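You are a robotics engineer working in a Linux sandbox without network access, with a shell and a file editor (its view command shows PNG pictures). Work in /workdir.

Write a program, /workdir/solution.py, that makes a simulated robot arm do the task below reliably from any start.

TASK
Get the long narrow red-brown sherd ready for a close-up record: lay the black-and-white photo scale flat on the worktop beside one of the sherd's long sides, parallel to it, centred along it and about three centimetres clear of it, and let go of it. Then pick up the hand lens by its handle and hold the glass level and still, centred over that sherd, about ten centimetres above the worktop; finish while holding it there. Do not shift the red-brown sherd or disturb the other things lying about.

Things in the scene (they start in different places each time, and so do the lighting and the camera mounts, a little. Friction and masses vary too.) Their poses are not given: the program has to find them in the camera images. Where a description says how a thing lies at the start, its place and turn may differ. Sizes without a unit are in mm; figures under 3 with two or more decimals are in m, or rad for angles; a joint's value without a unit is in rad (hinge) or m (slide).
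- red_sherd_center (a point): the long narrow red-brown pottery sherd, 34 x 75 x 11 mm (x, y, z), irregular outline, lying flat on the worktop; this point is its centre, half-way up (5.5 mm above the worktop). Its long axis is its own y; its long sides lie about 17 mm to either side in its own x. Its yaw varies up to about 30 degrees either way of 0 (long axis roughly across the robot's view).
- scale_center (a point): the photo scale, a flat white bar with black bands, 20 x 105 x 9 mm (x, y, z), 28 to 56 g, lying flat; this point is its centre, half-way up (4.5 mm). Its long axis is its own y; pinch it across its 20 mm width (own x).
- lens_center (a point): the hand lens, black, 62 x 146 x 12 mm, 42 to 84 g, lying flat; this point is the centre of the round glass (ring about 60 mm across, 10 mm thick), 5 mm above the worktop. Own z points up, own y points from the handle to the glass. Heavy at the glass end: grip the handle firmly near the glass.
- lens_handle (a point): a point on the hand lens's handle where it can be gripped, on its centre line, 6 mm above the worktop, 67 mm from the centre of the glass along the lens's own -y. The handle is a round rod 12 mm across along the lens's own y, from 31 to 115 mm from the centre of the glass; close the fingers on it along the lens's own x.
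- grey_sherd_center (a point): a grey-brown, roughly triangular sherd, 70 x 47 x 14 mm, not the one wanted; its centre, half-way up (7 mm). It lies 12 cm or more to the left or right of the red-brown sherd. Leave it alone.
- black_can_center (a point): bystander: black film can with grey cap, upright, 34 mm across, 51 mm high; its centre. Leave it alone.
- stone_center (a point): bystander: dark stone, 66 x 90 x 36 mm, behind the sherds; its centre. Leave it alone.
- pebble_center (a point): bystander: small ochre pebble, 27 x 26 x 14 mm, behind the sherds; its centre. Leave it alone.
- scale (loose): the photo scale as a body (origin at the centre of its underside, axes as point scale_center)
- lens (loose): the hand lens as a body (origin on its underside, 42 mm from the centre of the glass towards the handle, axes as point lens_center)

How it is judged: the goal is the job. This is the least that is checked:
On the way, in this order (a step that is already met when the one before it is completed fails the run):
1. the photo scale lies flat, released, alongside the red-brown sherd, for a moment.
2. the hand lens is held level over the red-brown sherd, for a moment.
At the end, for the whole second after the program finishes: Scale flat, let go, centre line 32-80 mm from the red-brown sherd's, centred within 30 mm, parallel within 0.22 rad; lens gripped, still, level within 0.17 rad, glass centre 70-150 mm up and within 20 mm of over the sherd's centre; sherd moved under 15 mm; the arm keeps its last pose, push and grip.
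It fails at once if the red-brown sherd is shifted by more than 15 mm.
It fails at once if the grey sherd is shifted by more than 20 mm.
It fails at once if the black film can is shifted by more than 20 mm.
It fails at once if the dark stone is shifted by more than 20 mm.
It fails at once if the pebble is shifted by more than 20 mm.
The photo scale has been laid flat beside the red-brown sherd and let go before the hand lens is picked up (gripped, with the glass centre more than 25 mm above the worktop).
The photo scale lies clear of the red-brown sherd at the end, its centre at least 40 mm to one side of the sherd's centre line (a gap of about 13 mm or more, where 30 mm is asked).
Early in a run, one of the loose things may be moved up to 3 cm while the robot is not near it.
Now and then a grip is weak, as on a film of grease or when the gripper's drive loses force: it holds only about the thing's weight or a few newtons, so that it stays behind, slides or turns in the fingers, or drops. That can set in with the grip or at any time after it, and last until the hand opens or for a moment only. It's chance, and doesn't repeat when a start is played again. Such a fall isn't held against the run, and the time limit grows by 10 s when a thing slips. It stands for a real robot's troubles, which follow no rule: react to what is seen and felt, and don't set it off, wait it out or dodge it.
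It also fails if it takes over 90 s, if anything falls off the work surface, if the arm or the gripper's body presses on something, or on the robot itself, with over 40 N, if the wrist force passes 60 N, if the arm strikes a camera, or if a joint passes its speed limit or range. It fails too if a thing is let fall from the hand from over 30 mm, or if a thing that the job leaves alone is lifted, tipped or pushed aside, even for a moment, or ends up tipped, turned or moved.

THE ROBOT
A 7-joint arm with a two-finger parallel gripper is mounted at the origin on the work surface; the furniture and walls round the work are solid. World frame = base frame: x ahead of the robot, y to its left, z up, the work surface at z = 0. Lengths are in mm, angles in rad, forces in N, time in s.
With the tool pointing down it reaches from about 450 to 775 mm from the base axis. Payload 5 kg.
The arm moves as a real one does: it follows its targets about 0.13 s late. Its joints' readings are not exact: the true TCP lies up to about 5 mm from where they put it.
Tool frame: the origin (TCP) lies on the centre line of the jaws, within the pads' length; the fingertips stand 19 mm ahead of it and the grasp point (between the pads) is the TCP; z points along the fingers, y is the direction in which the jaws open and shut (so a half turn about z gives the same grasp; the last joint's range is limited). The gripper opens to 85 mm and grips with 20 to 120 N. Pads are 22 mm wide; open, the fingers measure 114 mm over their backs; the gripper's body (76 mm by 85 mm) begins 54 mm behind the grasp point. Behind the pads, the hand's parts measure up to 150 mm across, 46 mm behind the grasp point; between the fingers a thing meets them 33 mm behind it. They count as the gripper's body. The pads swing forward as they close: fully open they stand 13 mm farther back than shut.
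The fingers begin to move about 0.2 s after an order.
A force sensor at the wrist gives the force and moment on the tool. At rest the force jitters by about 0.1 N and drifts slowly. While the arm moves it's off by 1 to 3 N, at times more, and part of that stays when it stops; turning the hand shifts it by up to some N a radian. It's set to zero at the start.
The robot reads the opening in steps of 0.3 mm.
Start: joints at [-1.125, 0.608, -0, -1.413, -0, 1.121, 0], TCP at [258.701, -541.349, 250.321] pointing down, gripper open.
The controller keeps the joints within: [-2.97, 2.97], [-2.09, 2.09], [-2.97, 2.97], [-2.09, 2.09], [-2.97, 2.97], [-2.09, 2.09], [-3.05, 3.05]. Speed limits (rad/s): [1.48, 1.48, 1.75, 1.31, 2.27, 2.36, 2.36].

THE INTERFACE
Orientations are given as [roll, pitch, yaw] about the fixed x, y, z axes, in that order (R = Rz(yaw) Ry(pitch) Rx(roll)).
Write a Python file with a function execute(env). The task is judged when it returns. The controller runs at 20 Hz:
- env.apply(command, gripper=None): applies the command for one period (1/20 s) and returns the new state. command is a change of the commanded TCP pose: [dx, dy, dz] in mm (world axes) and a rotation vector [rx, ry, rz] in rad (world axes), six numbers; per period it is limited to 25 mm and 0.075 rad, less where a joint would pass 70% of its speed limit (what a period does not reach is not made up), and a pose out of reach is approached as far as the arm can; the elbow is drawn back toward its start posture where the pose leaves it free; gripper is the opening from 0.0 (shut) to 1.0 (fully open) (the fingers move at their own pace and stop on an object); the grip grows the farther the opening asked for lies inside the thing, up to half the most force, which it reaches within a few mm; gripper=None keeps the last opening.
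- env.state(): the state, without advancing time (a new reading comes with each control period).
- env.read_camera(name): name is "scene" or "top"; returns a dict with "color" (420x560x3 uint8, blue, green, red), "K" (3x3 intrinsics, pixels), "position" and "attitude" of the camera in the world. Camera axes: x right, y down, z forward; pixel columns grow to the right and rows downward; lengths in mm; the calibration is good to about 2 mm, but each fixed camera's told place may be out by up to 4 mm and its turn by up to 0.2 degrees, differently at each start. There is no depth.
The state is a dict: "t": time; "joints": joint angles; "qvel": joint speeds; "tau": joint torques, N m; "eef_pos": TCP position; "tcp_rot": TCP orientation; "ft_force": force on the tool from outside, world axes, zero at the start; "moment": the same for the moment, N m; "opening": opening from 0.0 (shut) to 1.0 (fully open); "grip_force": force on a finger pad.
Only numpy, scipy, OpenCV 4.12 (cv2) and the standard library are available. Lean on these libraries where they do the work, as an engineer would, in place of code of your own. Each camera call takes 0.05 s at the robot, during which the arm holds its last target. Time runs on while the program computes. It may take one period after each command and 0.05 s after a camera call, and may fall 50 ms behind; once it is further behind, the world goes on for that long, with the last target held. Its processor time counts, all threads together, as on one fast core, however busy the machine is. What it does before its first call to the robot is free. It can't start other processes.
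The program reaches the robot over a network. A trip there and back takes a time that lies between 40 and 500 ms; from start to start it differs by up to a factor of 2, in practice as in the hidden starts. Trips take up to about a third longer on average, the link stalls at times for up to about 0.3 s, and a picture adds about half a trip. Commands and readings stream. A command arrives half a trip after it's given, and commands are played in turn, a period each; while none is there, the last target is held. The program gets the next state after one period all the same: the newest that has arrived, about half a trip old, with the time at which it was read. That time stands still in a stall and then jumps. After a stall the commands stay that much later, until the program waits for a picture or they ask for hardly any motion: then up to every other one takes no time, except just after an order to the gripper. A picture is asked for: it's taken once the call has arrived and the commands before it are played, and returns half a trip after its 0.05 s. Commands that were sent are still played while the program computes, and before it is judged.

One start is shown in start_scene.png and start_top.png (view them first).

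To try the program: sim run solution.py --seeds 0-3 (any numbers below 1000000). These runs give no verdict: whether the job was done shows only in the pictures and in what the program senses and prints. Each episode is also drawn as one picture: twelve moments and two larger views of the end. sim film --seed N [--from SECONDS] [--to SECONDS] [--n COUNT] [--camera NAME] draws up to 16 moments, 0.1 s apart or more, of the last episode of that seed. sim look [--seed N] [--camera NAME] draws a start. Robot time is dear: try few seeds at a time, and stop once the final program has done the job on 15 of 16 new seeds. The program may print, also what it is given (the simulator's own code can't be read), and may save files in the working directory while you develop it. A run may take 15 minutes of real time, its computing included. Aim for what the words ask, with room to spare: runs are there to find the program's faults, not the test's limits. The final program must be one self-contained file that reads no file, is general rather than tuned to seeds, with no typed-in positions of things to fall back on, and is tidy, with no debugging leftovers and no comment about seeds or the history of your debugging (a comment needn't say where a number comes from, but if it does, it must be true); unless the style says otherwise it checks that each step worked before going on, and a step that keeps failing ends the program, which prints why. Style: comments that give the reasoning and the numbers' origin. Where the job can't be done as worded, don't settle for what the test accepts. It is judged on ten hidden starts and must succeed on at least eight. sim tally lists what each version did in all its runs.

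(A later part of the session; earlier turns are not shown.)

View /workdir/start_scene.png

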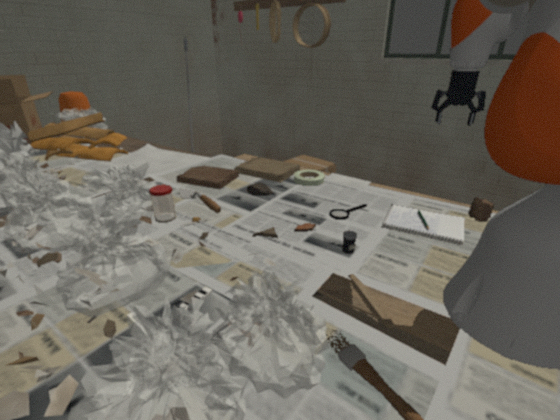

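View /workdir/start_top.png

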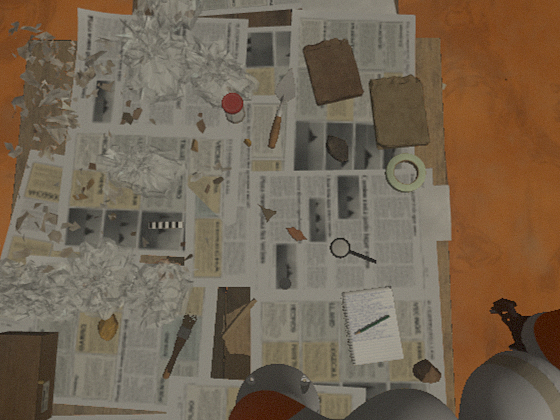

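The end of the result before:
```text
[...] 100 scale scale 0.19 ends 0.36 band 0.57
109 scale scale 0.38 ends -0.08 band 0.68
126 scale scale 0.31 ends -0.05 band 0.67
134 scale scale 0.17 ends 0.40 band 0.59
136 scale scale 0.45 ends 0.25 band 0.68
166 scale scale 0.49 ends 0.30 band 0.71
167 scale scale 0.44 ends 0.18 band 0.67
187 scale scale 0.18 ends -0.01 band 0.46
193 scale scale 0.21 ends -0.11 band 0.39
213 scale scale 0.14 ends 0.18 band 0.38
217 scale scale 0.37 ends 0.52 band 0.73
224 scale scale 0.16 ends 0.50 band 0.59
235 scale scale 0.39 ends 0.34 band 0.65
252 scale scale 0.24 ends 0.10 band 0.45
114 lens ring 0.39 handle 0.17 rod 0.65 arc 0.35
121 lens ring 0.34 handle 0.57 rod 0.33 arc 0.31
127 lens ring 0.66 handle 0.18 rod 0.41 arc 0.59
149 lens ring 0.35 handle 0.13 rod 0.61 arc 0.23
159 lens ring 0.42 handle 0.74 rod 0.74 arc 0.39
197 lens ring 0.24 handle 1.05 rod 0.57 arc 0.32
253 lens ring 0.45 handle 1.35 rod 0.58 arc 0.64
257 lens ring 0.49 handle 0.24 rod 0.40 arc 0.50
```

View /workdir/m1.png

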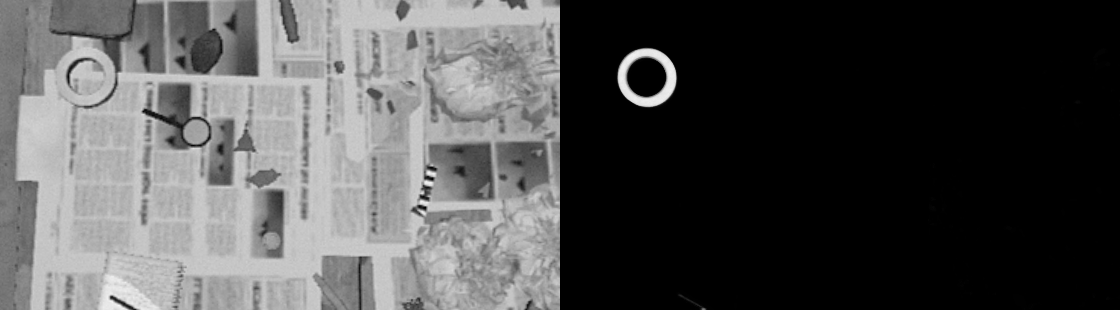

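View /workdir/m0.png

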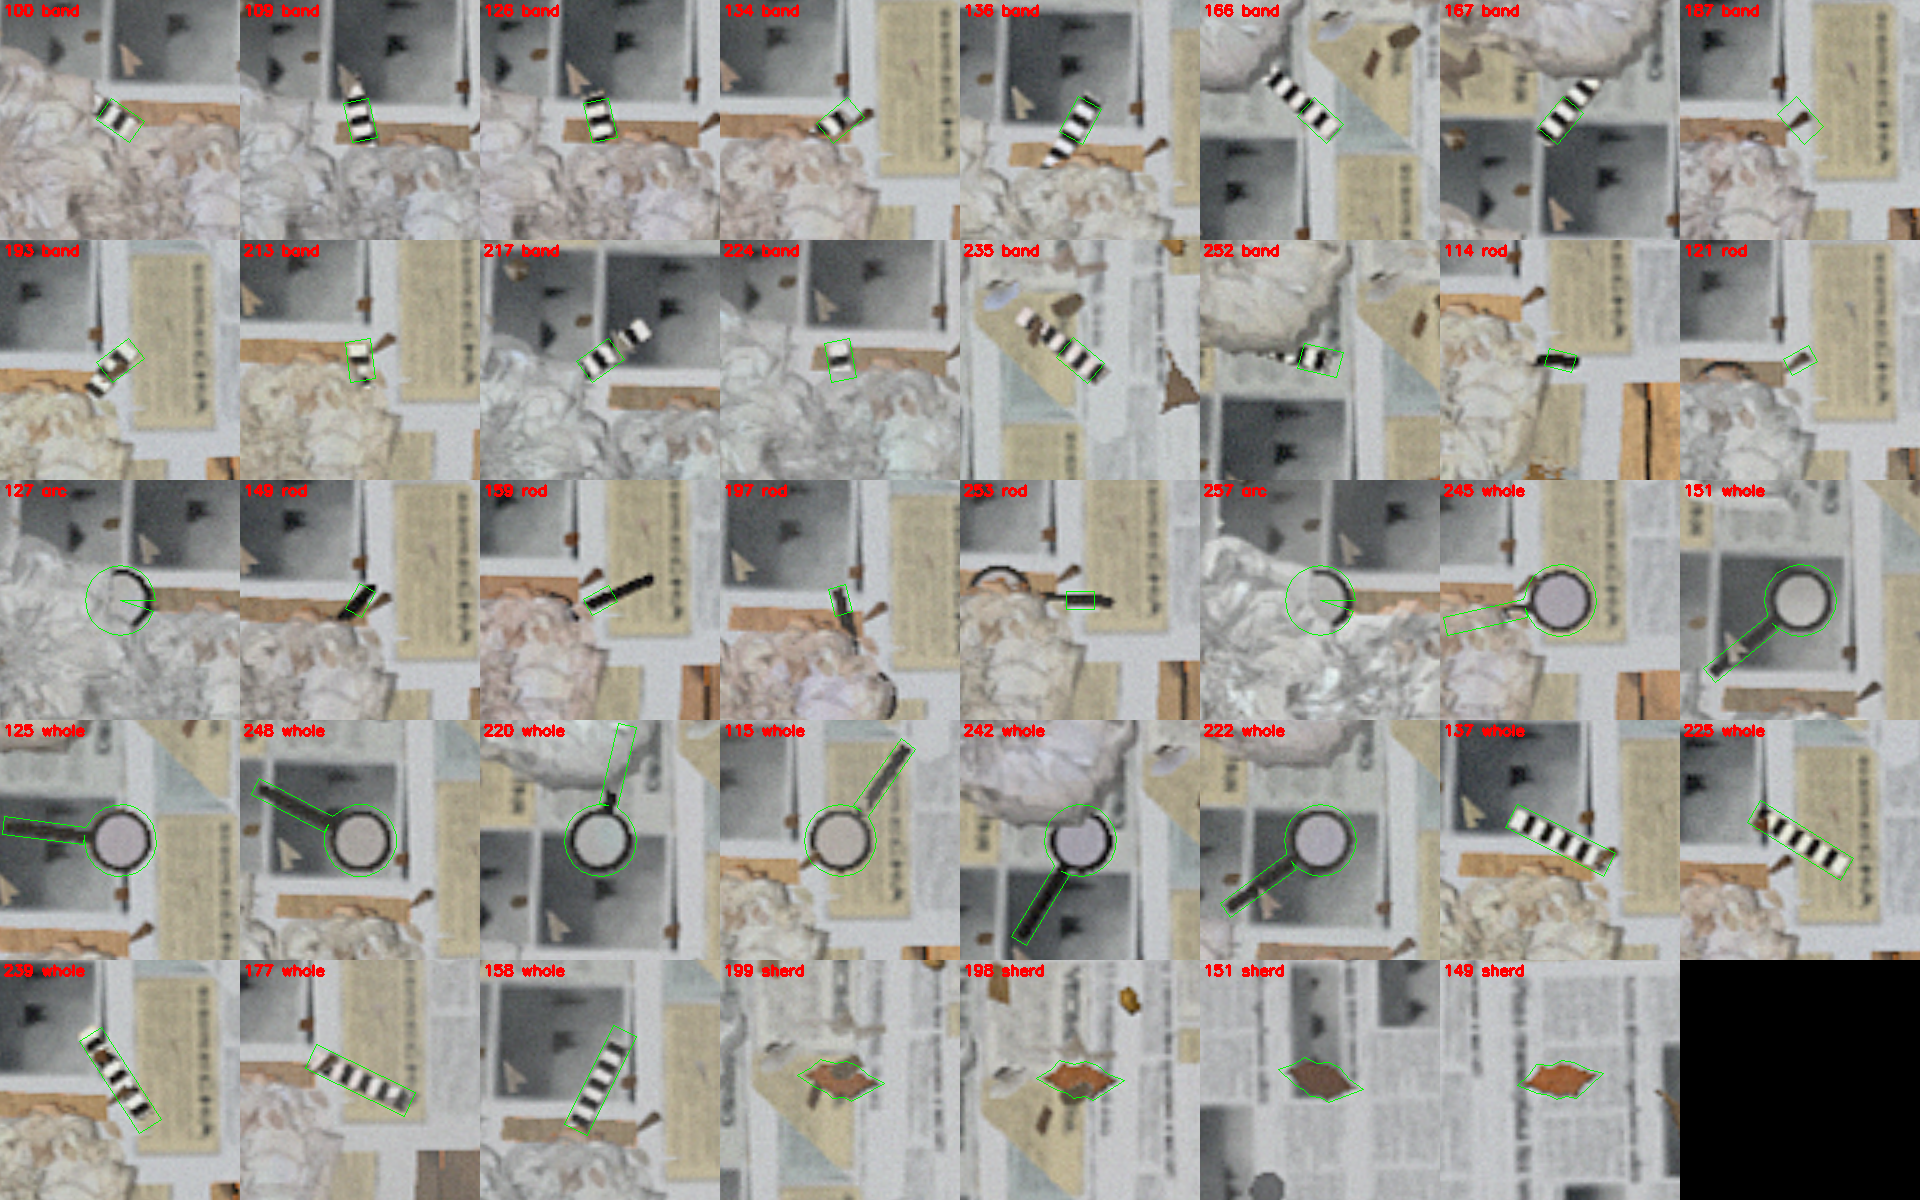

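```bash
cd /workdir; awk 'length>100' solution.py; grep -c "DBG\|LOG" solution.py; sim run solution.py --seeds 1001 | grep -v drawn;  sim run solution.py --seeds 2000-2007 | grep -v "drawn\|printed"
```

```text
0
seed 1001: ran (68.16 s, 2.36 s of it while the program computed)
  peaks (forces smoothed over 0.04 s; joint_speed as a share of its limit): {'wrist_N': 24.0, 'joint_speed': 0.42}
  printed:
    Only part of the scale shows; drawing it into the open.
    Done. Scale: 31 mm clear of the sherd, 8 mm off centre, 0.02 rad off parallel. Lens: 2 mm off centre, 0.02 rad off level.
1 run
seed 2000: ran (58.53 s, 1.63 s of it while the program computed)
  peaks (forces smoothed over 0.04 s; joint_speed as a share of its limit): {'wrist_N': 27.1, 'joint_speed': 0.5}
    Only part of the scale shows; drawing it into the open.
    Done. Scale: 31 mm clear of the sherd, 12 mm off centre, 0.01 rad off parallel. Lens: 2 mm off centre, 0.02 rad off level.
seed 2001: ran (64.94 s, 1.48 s of it while the program computed)
  peaks (forces smoothed over 0.04 s; joint_speed as a share of its limit): {'wrist_N': 20.07, 'joint_speed': 0.57}
    Trying again: the lens slipped out of the fingers.
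    Trying again: unsound grip (12 mm, 1 N).
    Done. Scale: 33 mm clear of the sherd, 2 mm off centre, 0.01 rad off parallel. Lens: 0 mm off centre, 0.01 rad off level.
seed 2002: ran (62.91 s, 1.53 s of it while the program computed)
  peaks (forces smoothed over 0.04 s; joint_speed as a share of its limit): {'wrist_N': 22.03, 'joint_speed': 0.51}
    Trying again: the scale slipped out of the fingers.
    Done. Scale: 33 mm clear of the sherd, 4 mm off centre, 0.00 rad off parallel. Lens: 1 mm off centre, 0.02 rad off level.
seed 2003: ran (44.75 s, 1.14 s of it while the program computed)
  peaks (forces smoothed over 0.04 s; joint_speed as a share of its limit): {'wrist_N': 26.99, 'joint_speed': 0.51}
    Done. Scale: 37 mm clear of the sherd, 6 mm off centre, 0.01 rad off parallel. Lens: 3 mm off centre, 0.01 rad off level.
seed 2004: ran (41.96 s, 1.05 s of it while the program computed)
  peaks (forces smoothed over 0.04 s; joint_speed as a share of its limit): {'wrist_N': 20.46, 'joint_speed': 0.53}
    Done. Scale: 34 mm clear of the sherd, 4 mm off centre, 0.01 rad off parallel. Lens: 1 mm off centre, 0.04 rad off level.
seed 2005: ran (43.92 s, 1.09 s of it while the program computed)
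  peaks (forces smoothed over 0.04 s; joint_speed as a share of its limit): {'wrist_N': 20.56, 'joint_speed': 0.49}
    Done. Scale: 32 mm clear of the sherd, 1 mm off centre, 0.00 rad off parallel. Lens: 2 mm off centre, 0.03 rad off level.
seed 2006: ran (44.92 s, 1.03 s of it while the program computed)
  peaks (forces smoothed over 0.04 s; joint_speed as a share of its limit): {'wrist_N': 21.03, 'joint_speed': 0.55}
    Done. Scale: 27 mm clear of the sherd, 10 mm off centre, 0.03 rad off parallel. Lens: 1 mm off centre, 0.02 rad off level.
seed 2007: ran (45.25 s, 0.96 s of it while the program computed)
  peaks (forces smoothed over 0.04 s; joint_speed as a share of its limit): {'wrist_N': 32.46, 'joint_speed': 0.58}
    Done. Scale: 34 mm clear of the sherd, 3 mm off centre, 0.00 rad off parallel. Lens: 2 mm off centre, 0.03 rad off level.
8 run
```

```bash
cd /workdir; sim run solution.py --seeds 2008-2015 | grep -v "drawn\|printed"; python3 - <<'E'
import cv2,numpy as np,glob
t=[]
for s in range(2000,2016):
    im=cv2.imread(glob.glob(f'pics/film_*_{s}.png')[0])
    a=cv2.resize(im[:225,:300],(600,450),interpolation=cv2.INTER_CUBIC)[160:300,160:410]; b=im[675:,600:][160:300,160:410]
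    x=cv2.resize(np.vstack([a,b]),None,fx=1.6,fy=1.6,interpolation=cv2.INTER_CUBIC); x=cv2.convertScaleAbs(x,alpha=150/x.mean()); cv2.putText(x,str(s),(3,18),0,.7,(0,0,255),2); t.append(x)
cv2.imwrite('m0.png',np.vstack([np.hstack(t[j:j+4]) for j in range(0,16,4)]))
E
sim tally | tail -30
```

View /workdir/m0.png

```text
seed 2008: ran (55.88 s, 1.22 s of it while the program computed)
  peaks (forces smoothed over 0.04 s; joint_speed as a share of its limit): {'wrist_N': 27.54, 'joint_speed': 0.55}
    Trying again: the lens slipped out of the fingers.
    Done. Scale: 33 mm clear of the sherd, 0 mm off centre, 0.01 rad off parallel. Lens: 1 mm off centre, 0.02 rad off level.
seed 2009: ran (55.9 s, 1.32 s of it while the program computed)
  peaks (forces smoothed over 0.04 s; joint_speed as a share of its limit): {'wrist_N': 29.44, 'joint_speed': 0.47}
    Trying again: the jaws shut on nothing.
    Done. Scale: 35 mm clear of the sherd, 3 mm off centre, 0.01 rad off parallel. Lens: 1 mm off centre, 0.01 rad off level.
seed 2010: ran (42.23 s, 0.91 s of it while the program computed)
  peaks (forces smoothed over 0.04 s; joint_speed as a share of its limit): {'wrist_N': 29.49, 'joint_speed': 0.57}
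    Done. Scale: 36 mm clear of the sherd, 6 mm off centre, 0.01 rad off parallel. Lens: 1 mm off centre, 0.01 rad off level.
seed 2011: ran (45.09 s, 1.17 s of it while the program computed)
  peaks (forces smoothed over 0.04 s; joint_speed as a share of its limit): {'wrist_N': 21.82, 'joint_speed': 0.53}
    Done. Scale: 30 mm clear of the sherd, 1 mm off centre, 0.01 rad off parallel. Lens: 1 mm off centre, 0.02 rad off level.
seed 2012: ran (64.27 s, 2.05 s of it while the program computed)
  peaks (forces smoothed over 0.04 s; joint_speed as a share of its limit): {'wrist_N': 27.66, 'joint_speed': 0.5}
    Only part of the lens shows; drawing it into the open.
    Done. Scale: 32 mm clear of the sherd, 2 mm off centre, 0.02 rad off parallel. Lens: 0 mm off centre, 0.01 rad off level.
seed 2013: ran (67.82 s, 3.82 s of it while the program computed)
  peaks (forces smoothed over 0.04 s; joint_speed as a share of its limit): {'wrist_N': 17.52, 'joint_speed': 0.47}
    Trying again: the scale slipped out of the fingers.
    Only part of the scale shows; drawing it into the open.
    Trying again: the jaws shut on nothing.
    Only part of the scale shows; drawing it into the open.
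    Trying again: the jaws shut on nothing.
    Stopped: the scale is not to be seen.
seed 2014: ran (61.18 s, 1.9 s of it while the program computed)
  peaks (forces smoothed over 0.04 s; joint_speed as a share of its limit): {'wrist_N': 22.12, 'joint_speed': 0.56}
    Only part of the scale shows; drawing it into the open.
    Done. Scale: 33 mm clear of the sherd, 4 mm off centre, 0.02 rad off parallel. Lens: 0 mm off centre, 0.01 rad off level.
seed 2015: ran (43.07 s, 1.0 s of it while the program computed)
  peaks (forces smoothed over 0.04 s; joint_speed as a share of its limit): {'wrist_N': 29.98, 'joint_speed': 0.57}
    Done. Scale: 35 mm clear of the sherd, 2 mm off centre, 0.00 rad off parallel. Lens: 2 mm off centre, 0.01 rad off level.
8 run
versions 1-2: 13 runs
version 3, dev.py: 4 runs, on seeds 0-3; peak wrist force 16 N, highest fall 10 mm, largest shift of a thing to be left alone 0 mm
version 4, dev.py: 4 runs, on seeds 4-7; peak wrist force 28 N, highest fall 0 mm, largest shift of a thing to be left alone 0 mm
version 5, dev.py: 4 runs, on seeds 114,127,131,213; peak wrist force 32 N, highest fall 0 mm, largest shift of a thing to be left alone 0 mm
version 6, dev.py: 1 runs, on seeds 114; peak wrist force 34 N, highest fall 0 mm, largest shift of a thing to be left alone 0 mm
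version 7, h8.py: 1 runs, on seeds 8; peak wrist force 28 N, highest fall 38 mm, largest shift of a thing to be left alone 0 mm
version 8, h9.py: 1 runs, on seeds 9; peak wrist force 27 N, highest fall 47 mm, largest shift of a thing to be left alone 0 mm
version 9, h10.py: 1 runs, on seeds 10; peak wrist force 30 N, highest fall 0 mm, largest shift of a thing to be left alone 0 mm
version 10, h10.py: 1 runs, on seeds 10; peak wrist force 22 N, highest fall 0 mm, largest shift of a thing to be left alone 0 mm
version 11, h.py: 1 runs, on seeds 3; peak wrist force 61 N, highest fall 0 mm, largest shift of a thing to be left alone 0 mm
version 12, h.py: 3 runs, on seeds 1-3; peak wrist force 21 N, highest fall 2 mm, largest shift of a thing to be left alone 0 mm
version 13, solution.py: 16 runs, on seeds 1000-1015; peak wrist force 37 N, highest fall 29 mm, largest shift of a thing to be left alone 0 mm
version 14, solution.py as it stands: 17 runs, on seeds 1001,2000-2015; peak wrist force 32 N, highest fall 33 mm, largest shift of a thing to be left alone 0 mm
```

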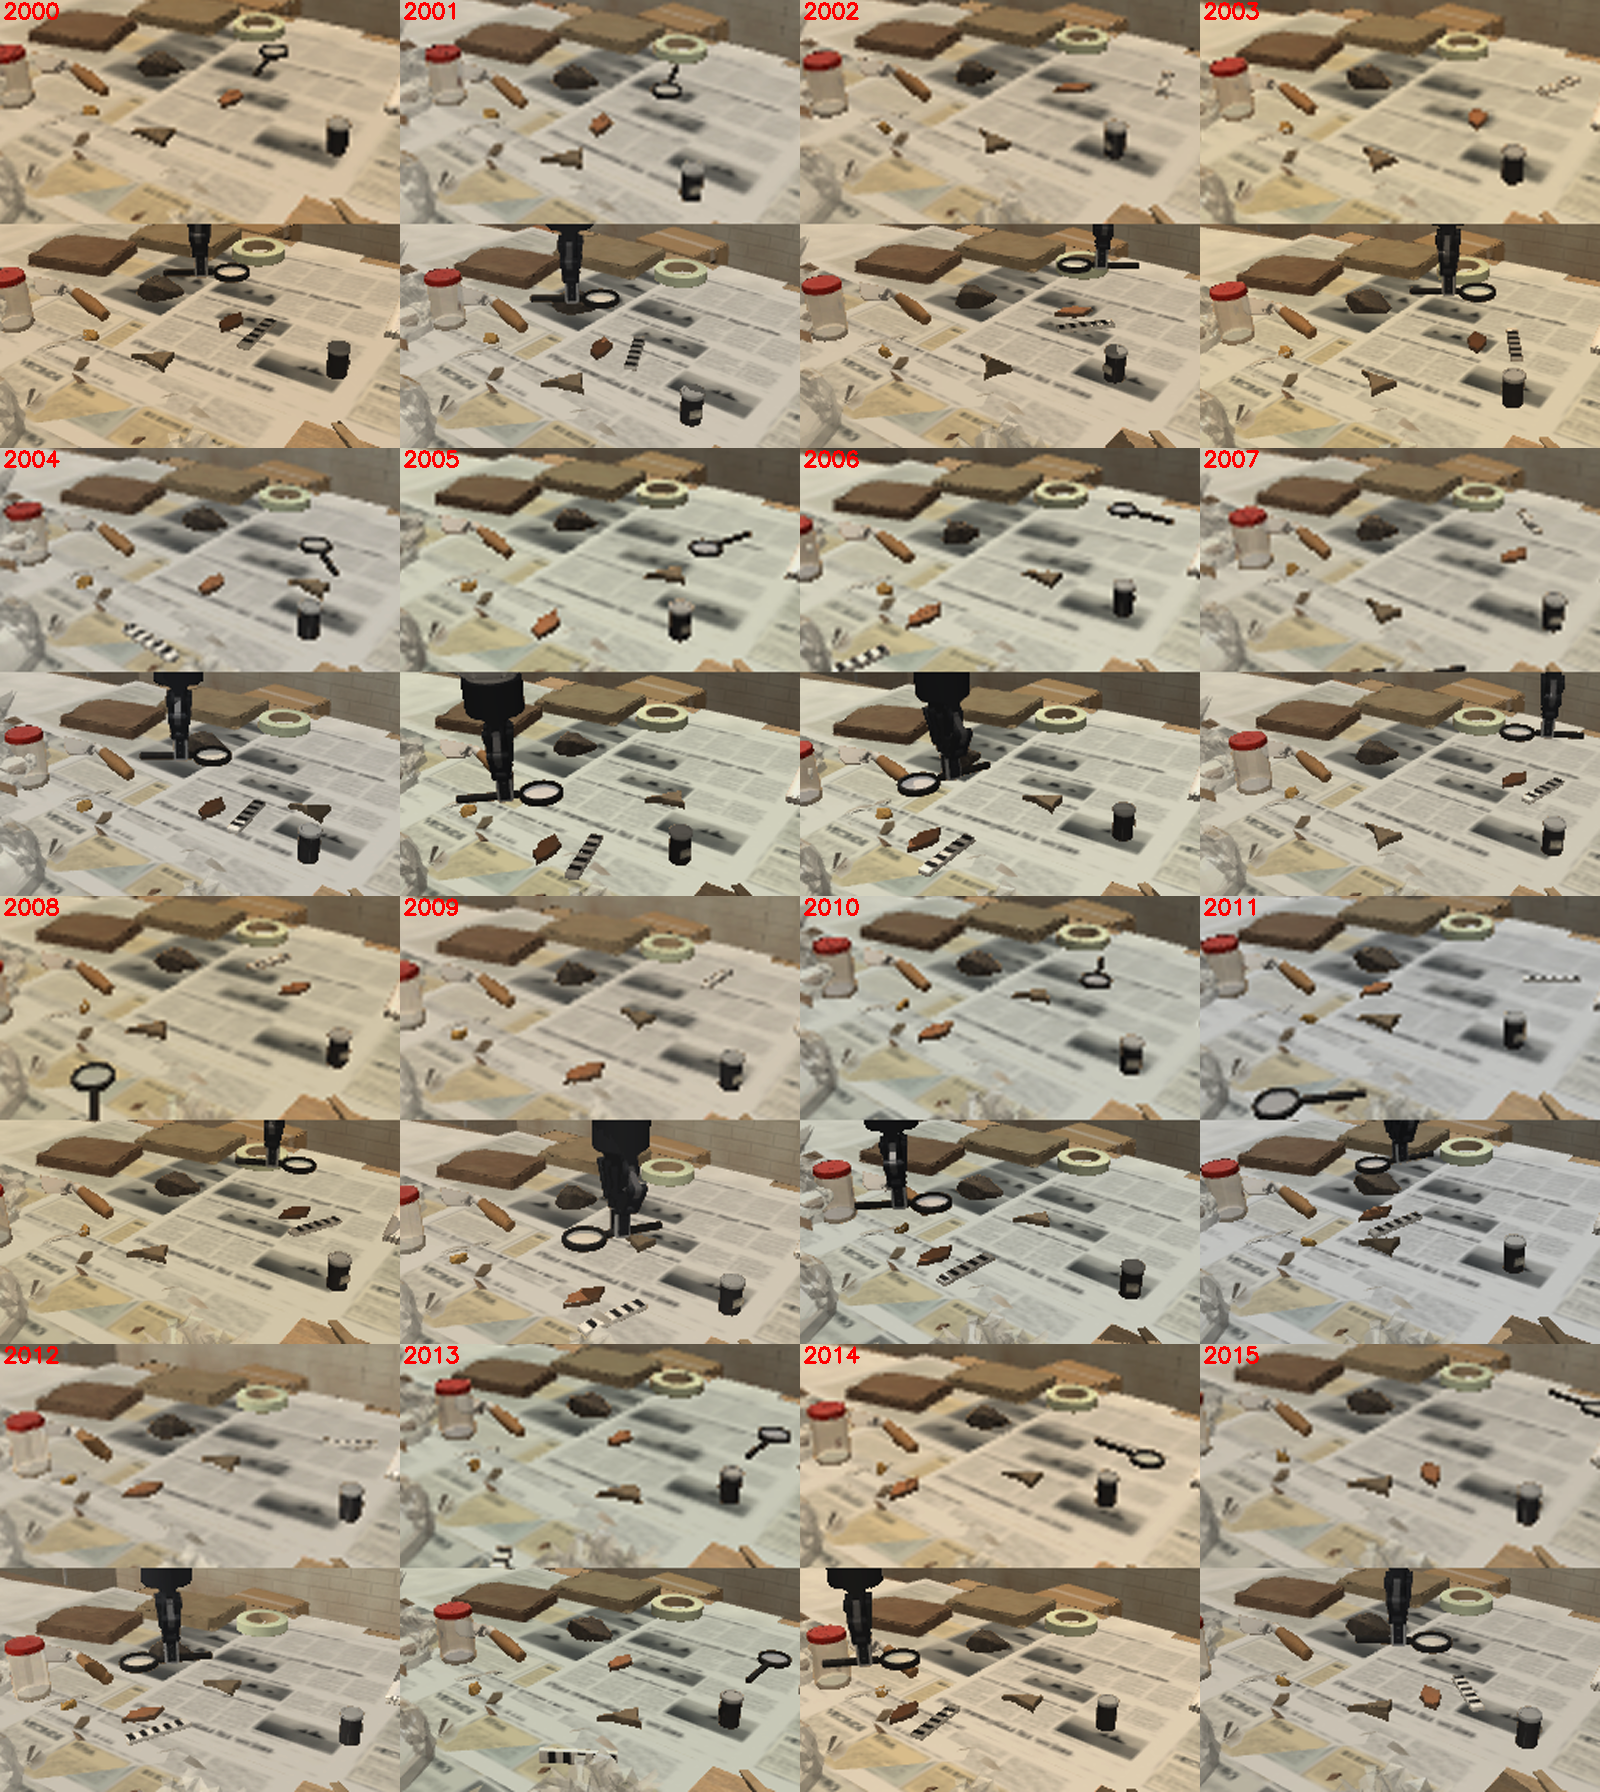

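```bash
cd /workdir; cp pics/film_*_2013.png a.png; cp pics/film_*_2009.png b.png; python3 -c "
import cv2,numpy as np
cv2.imwrite('m0.png',np.vstack([cv2.imread('a.png'),cv2.imread('b.png')[:675]]))"; cmp <(grep -v '#DBG' dev.py) solution.py && echo same
```

View /workdir/m0.png

```text
same
```

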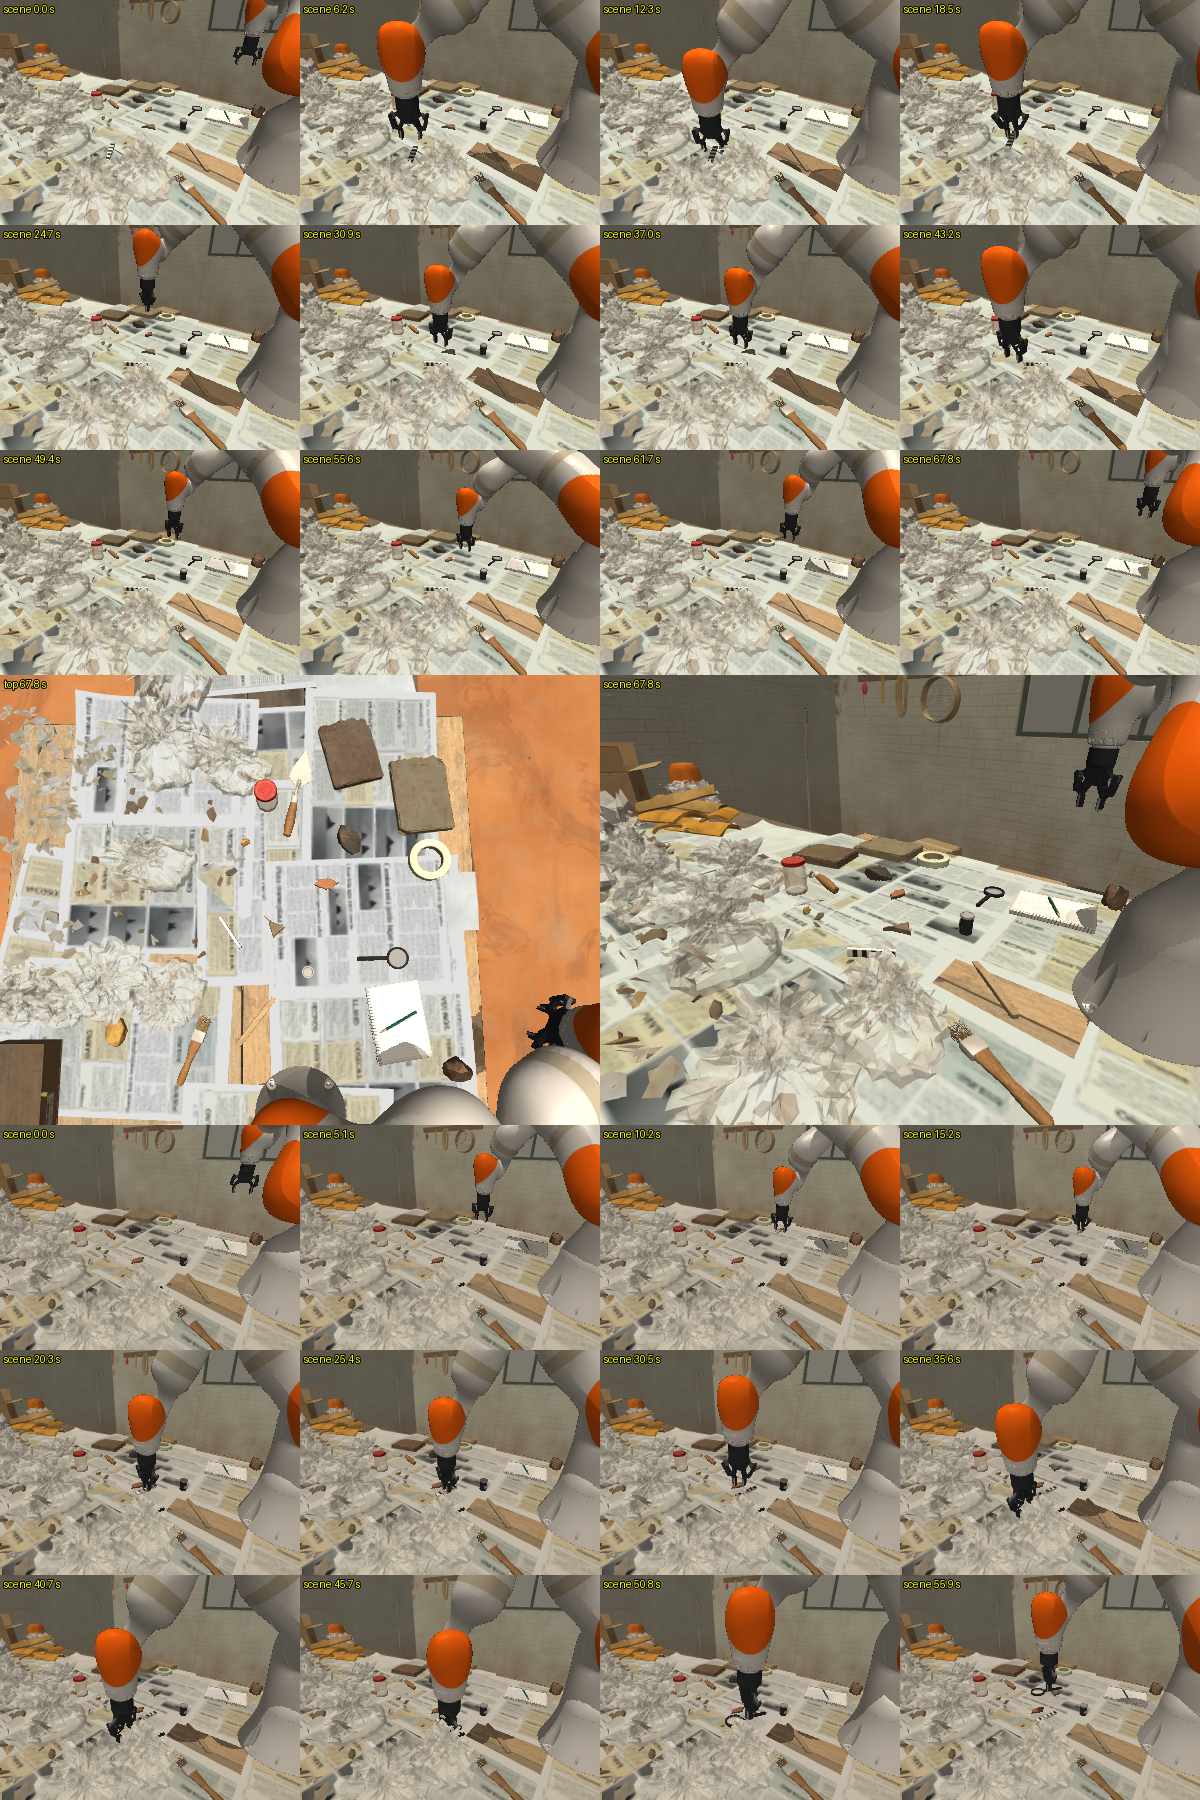

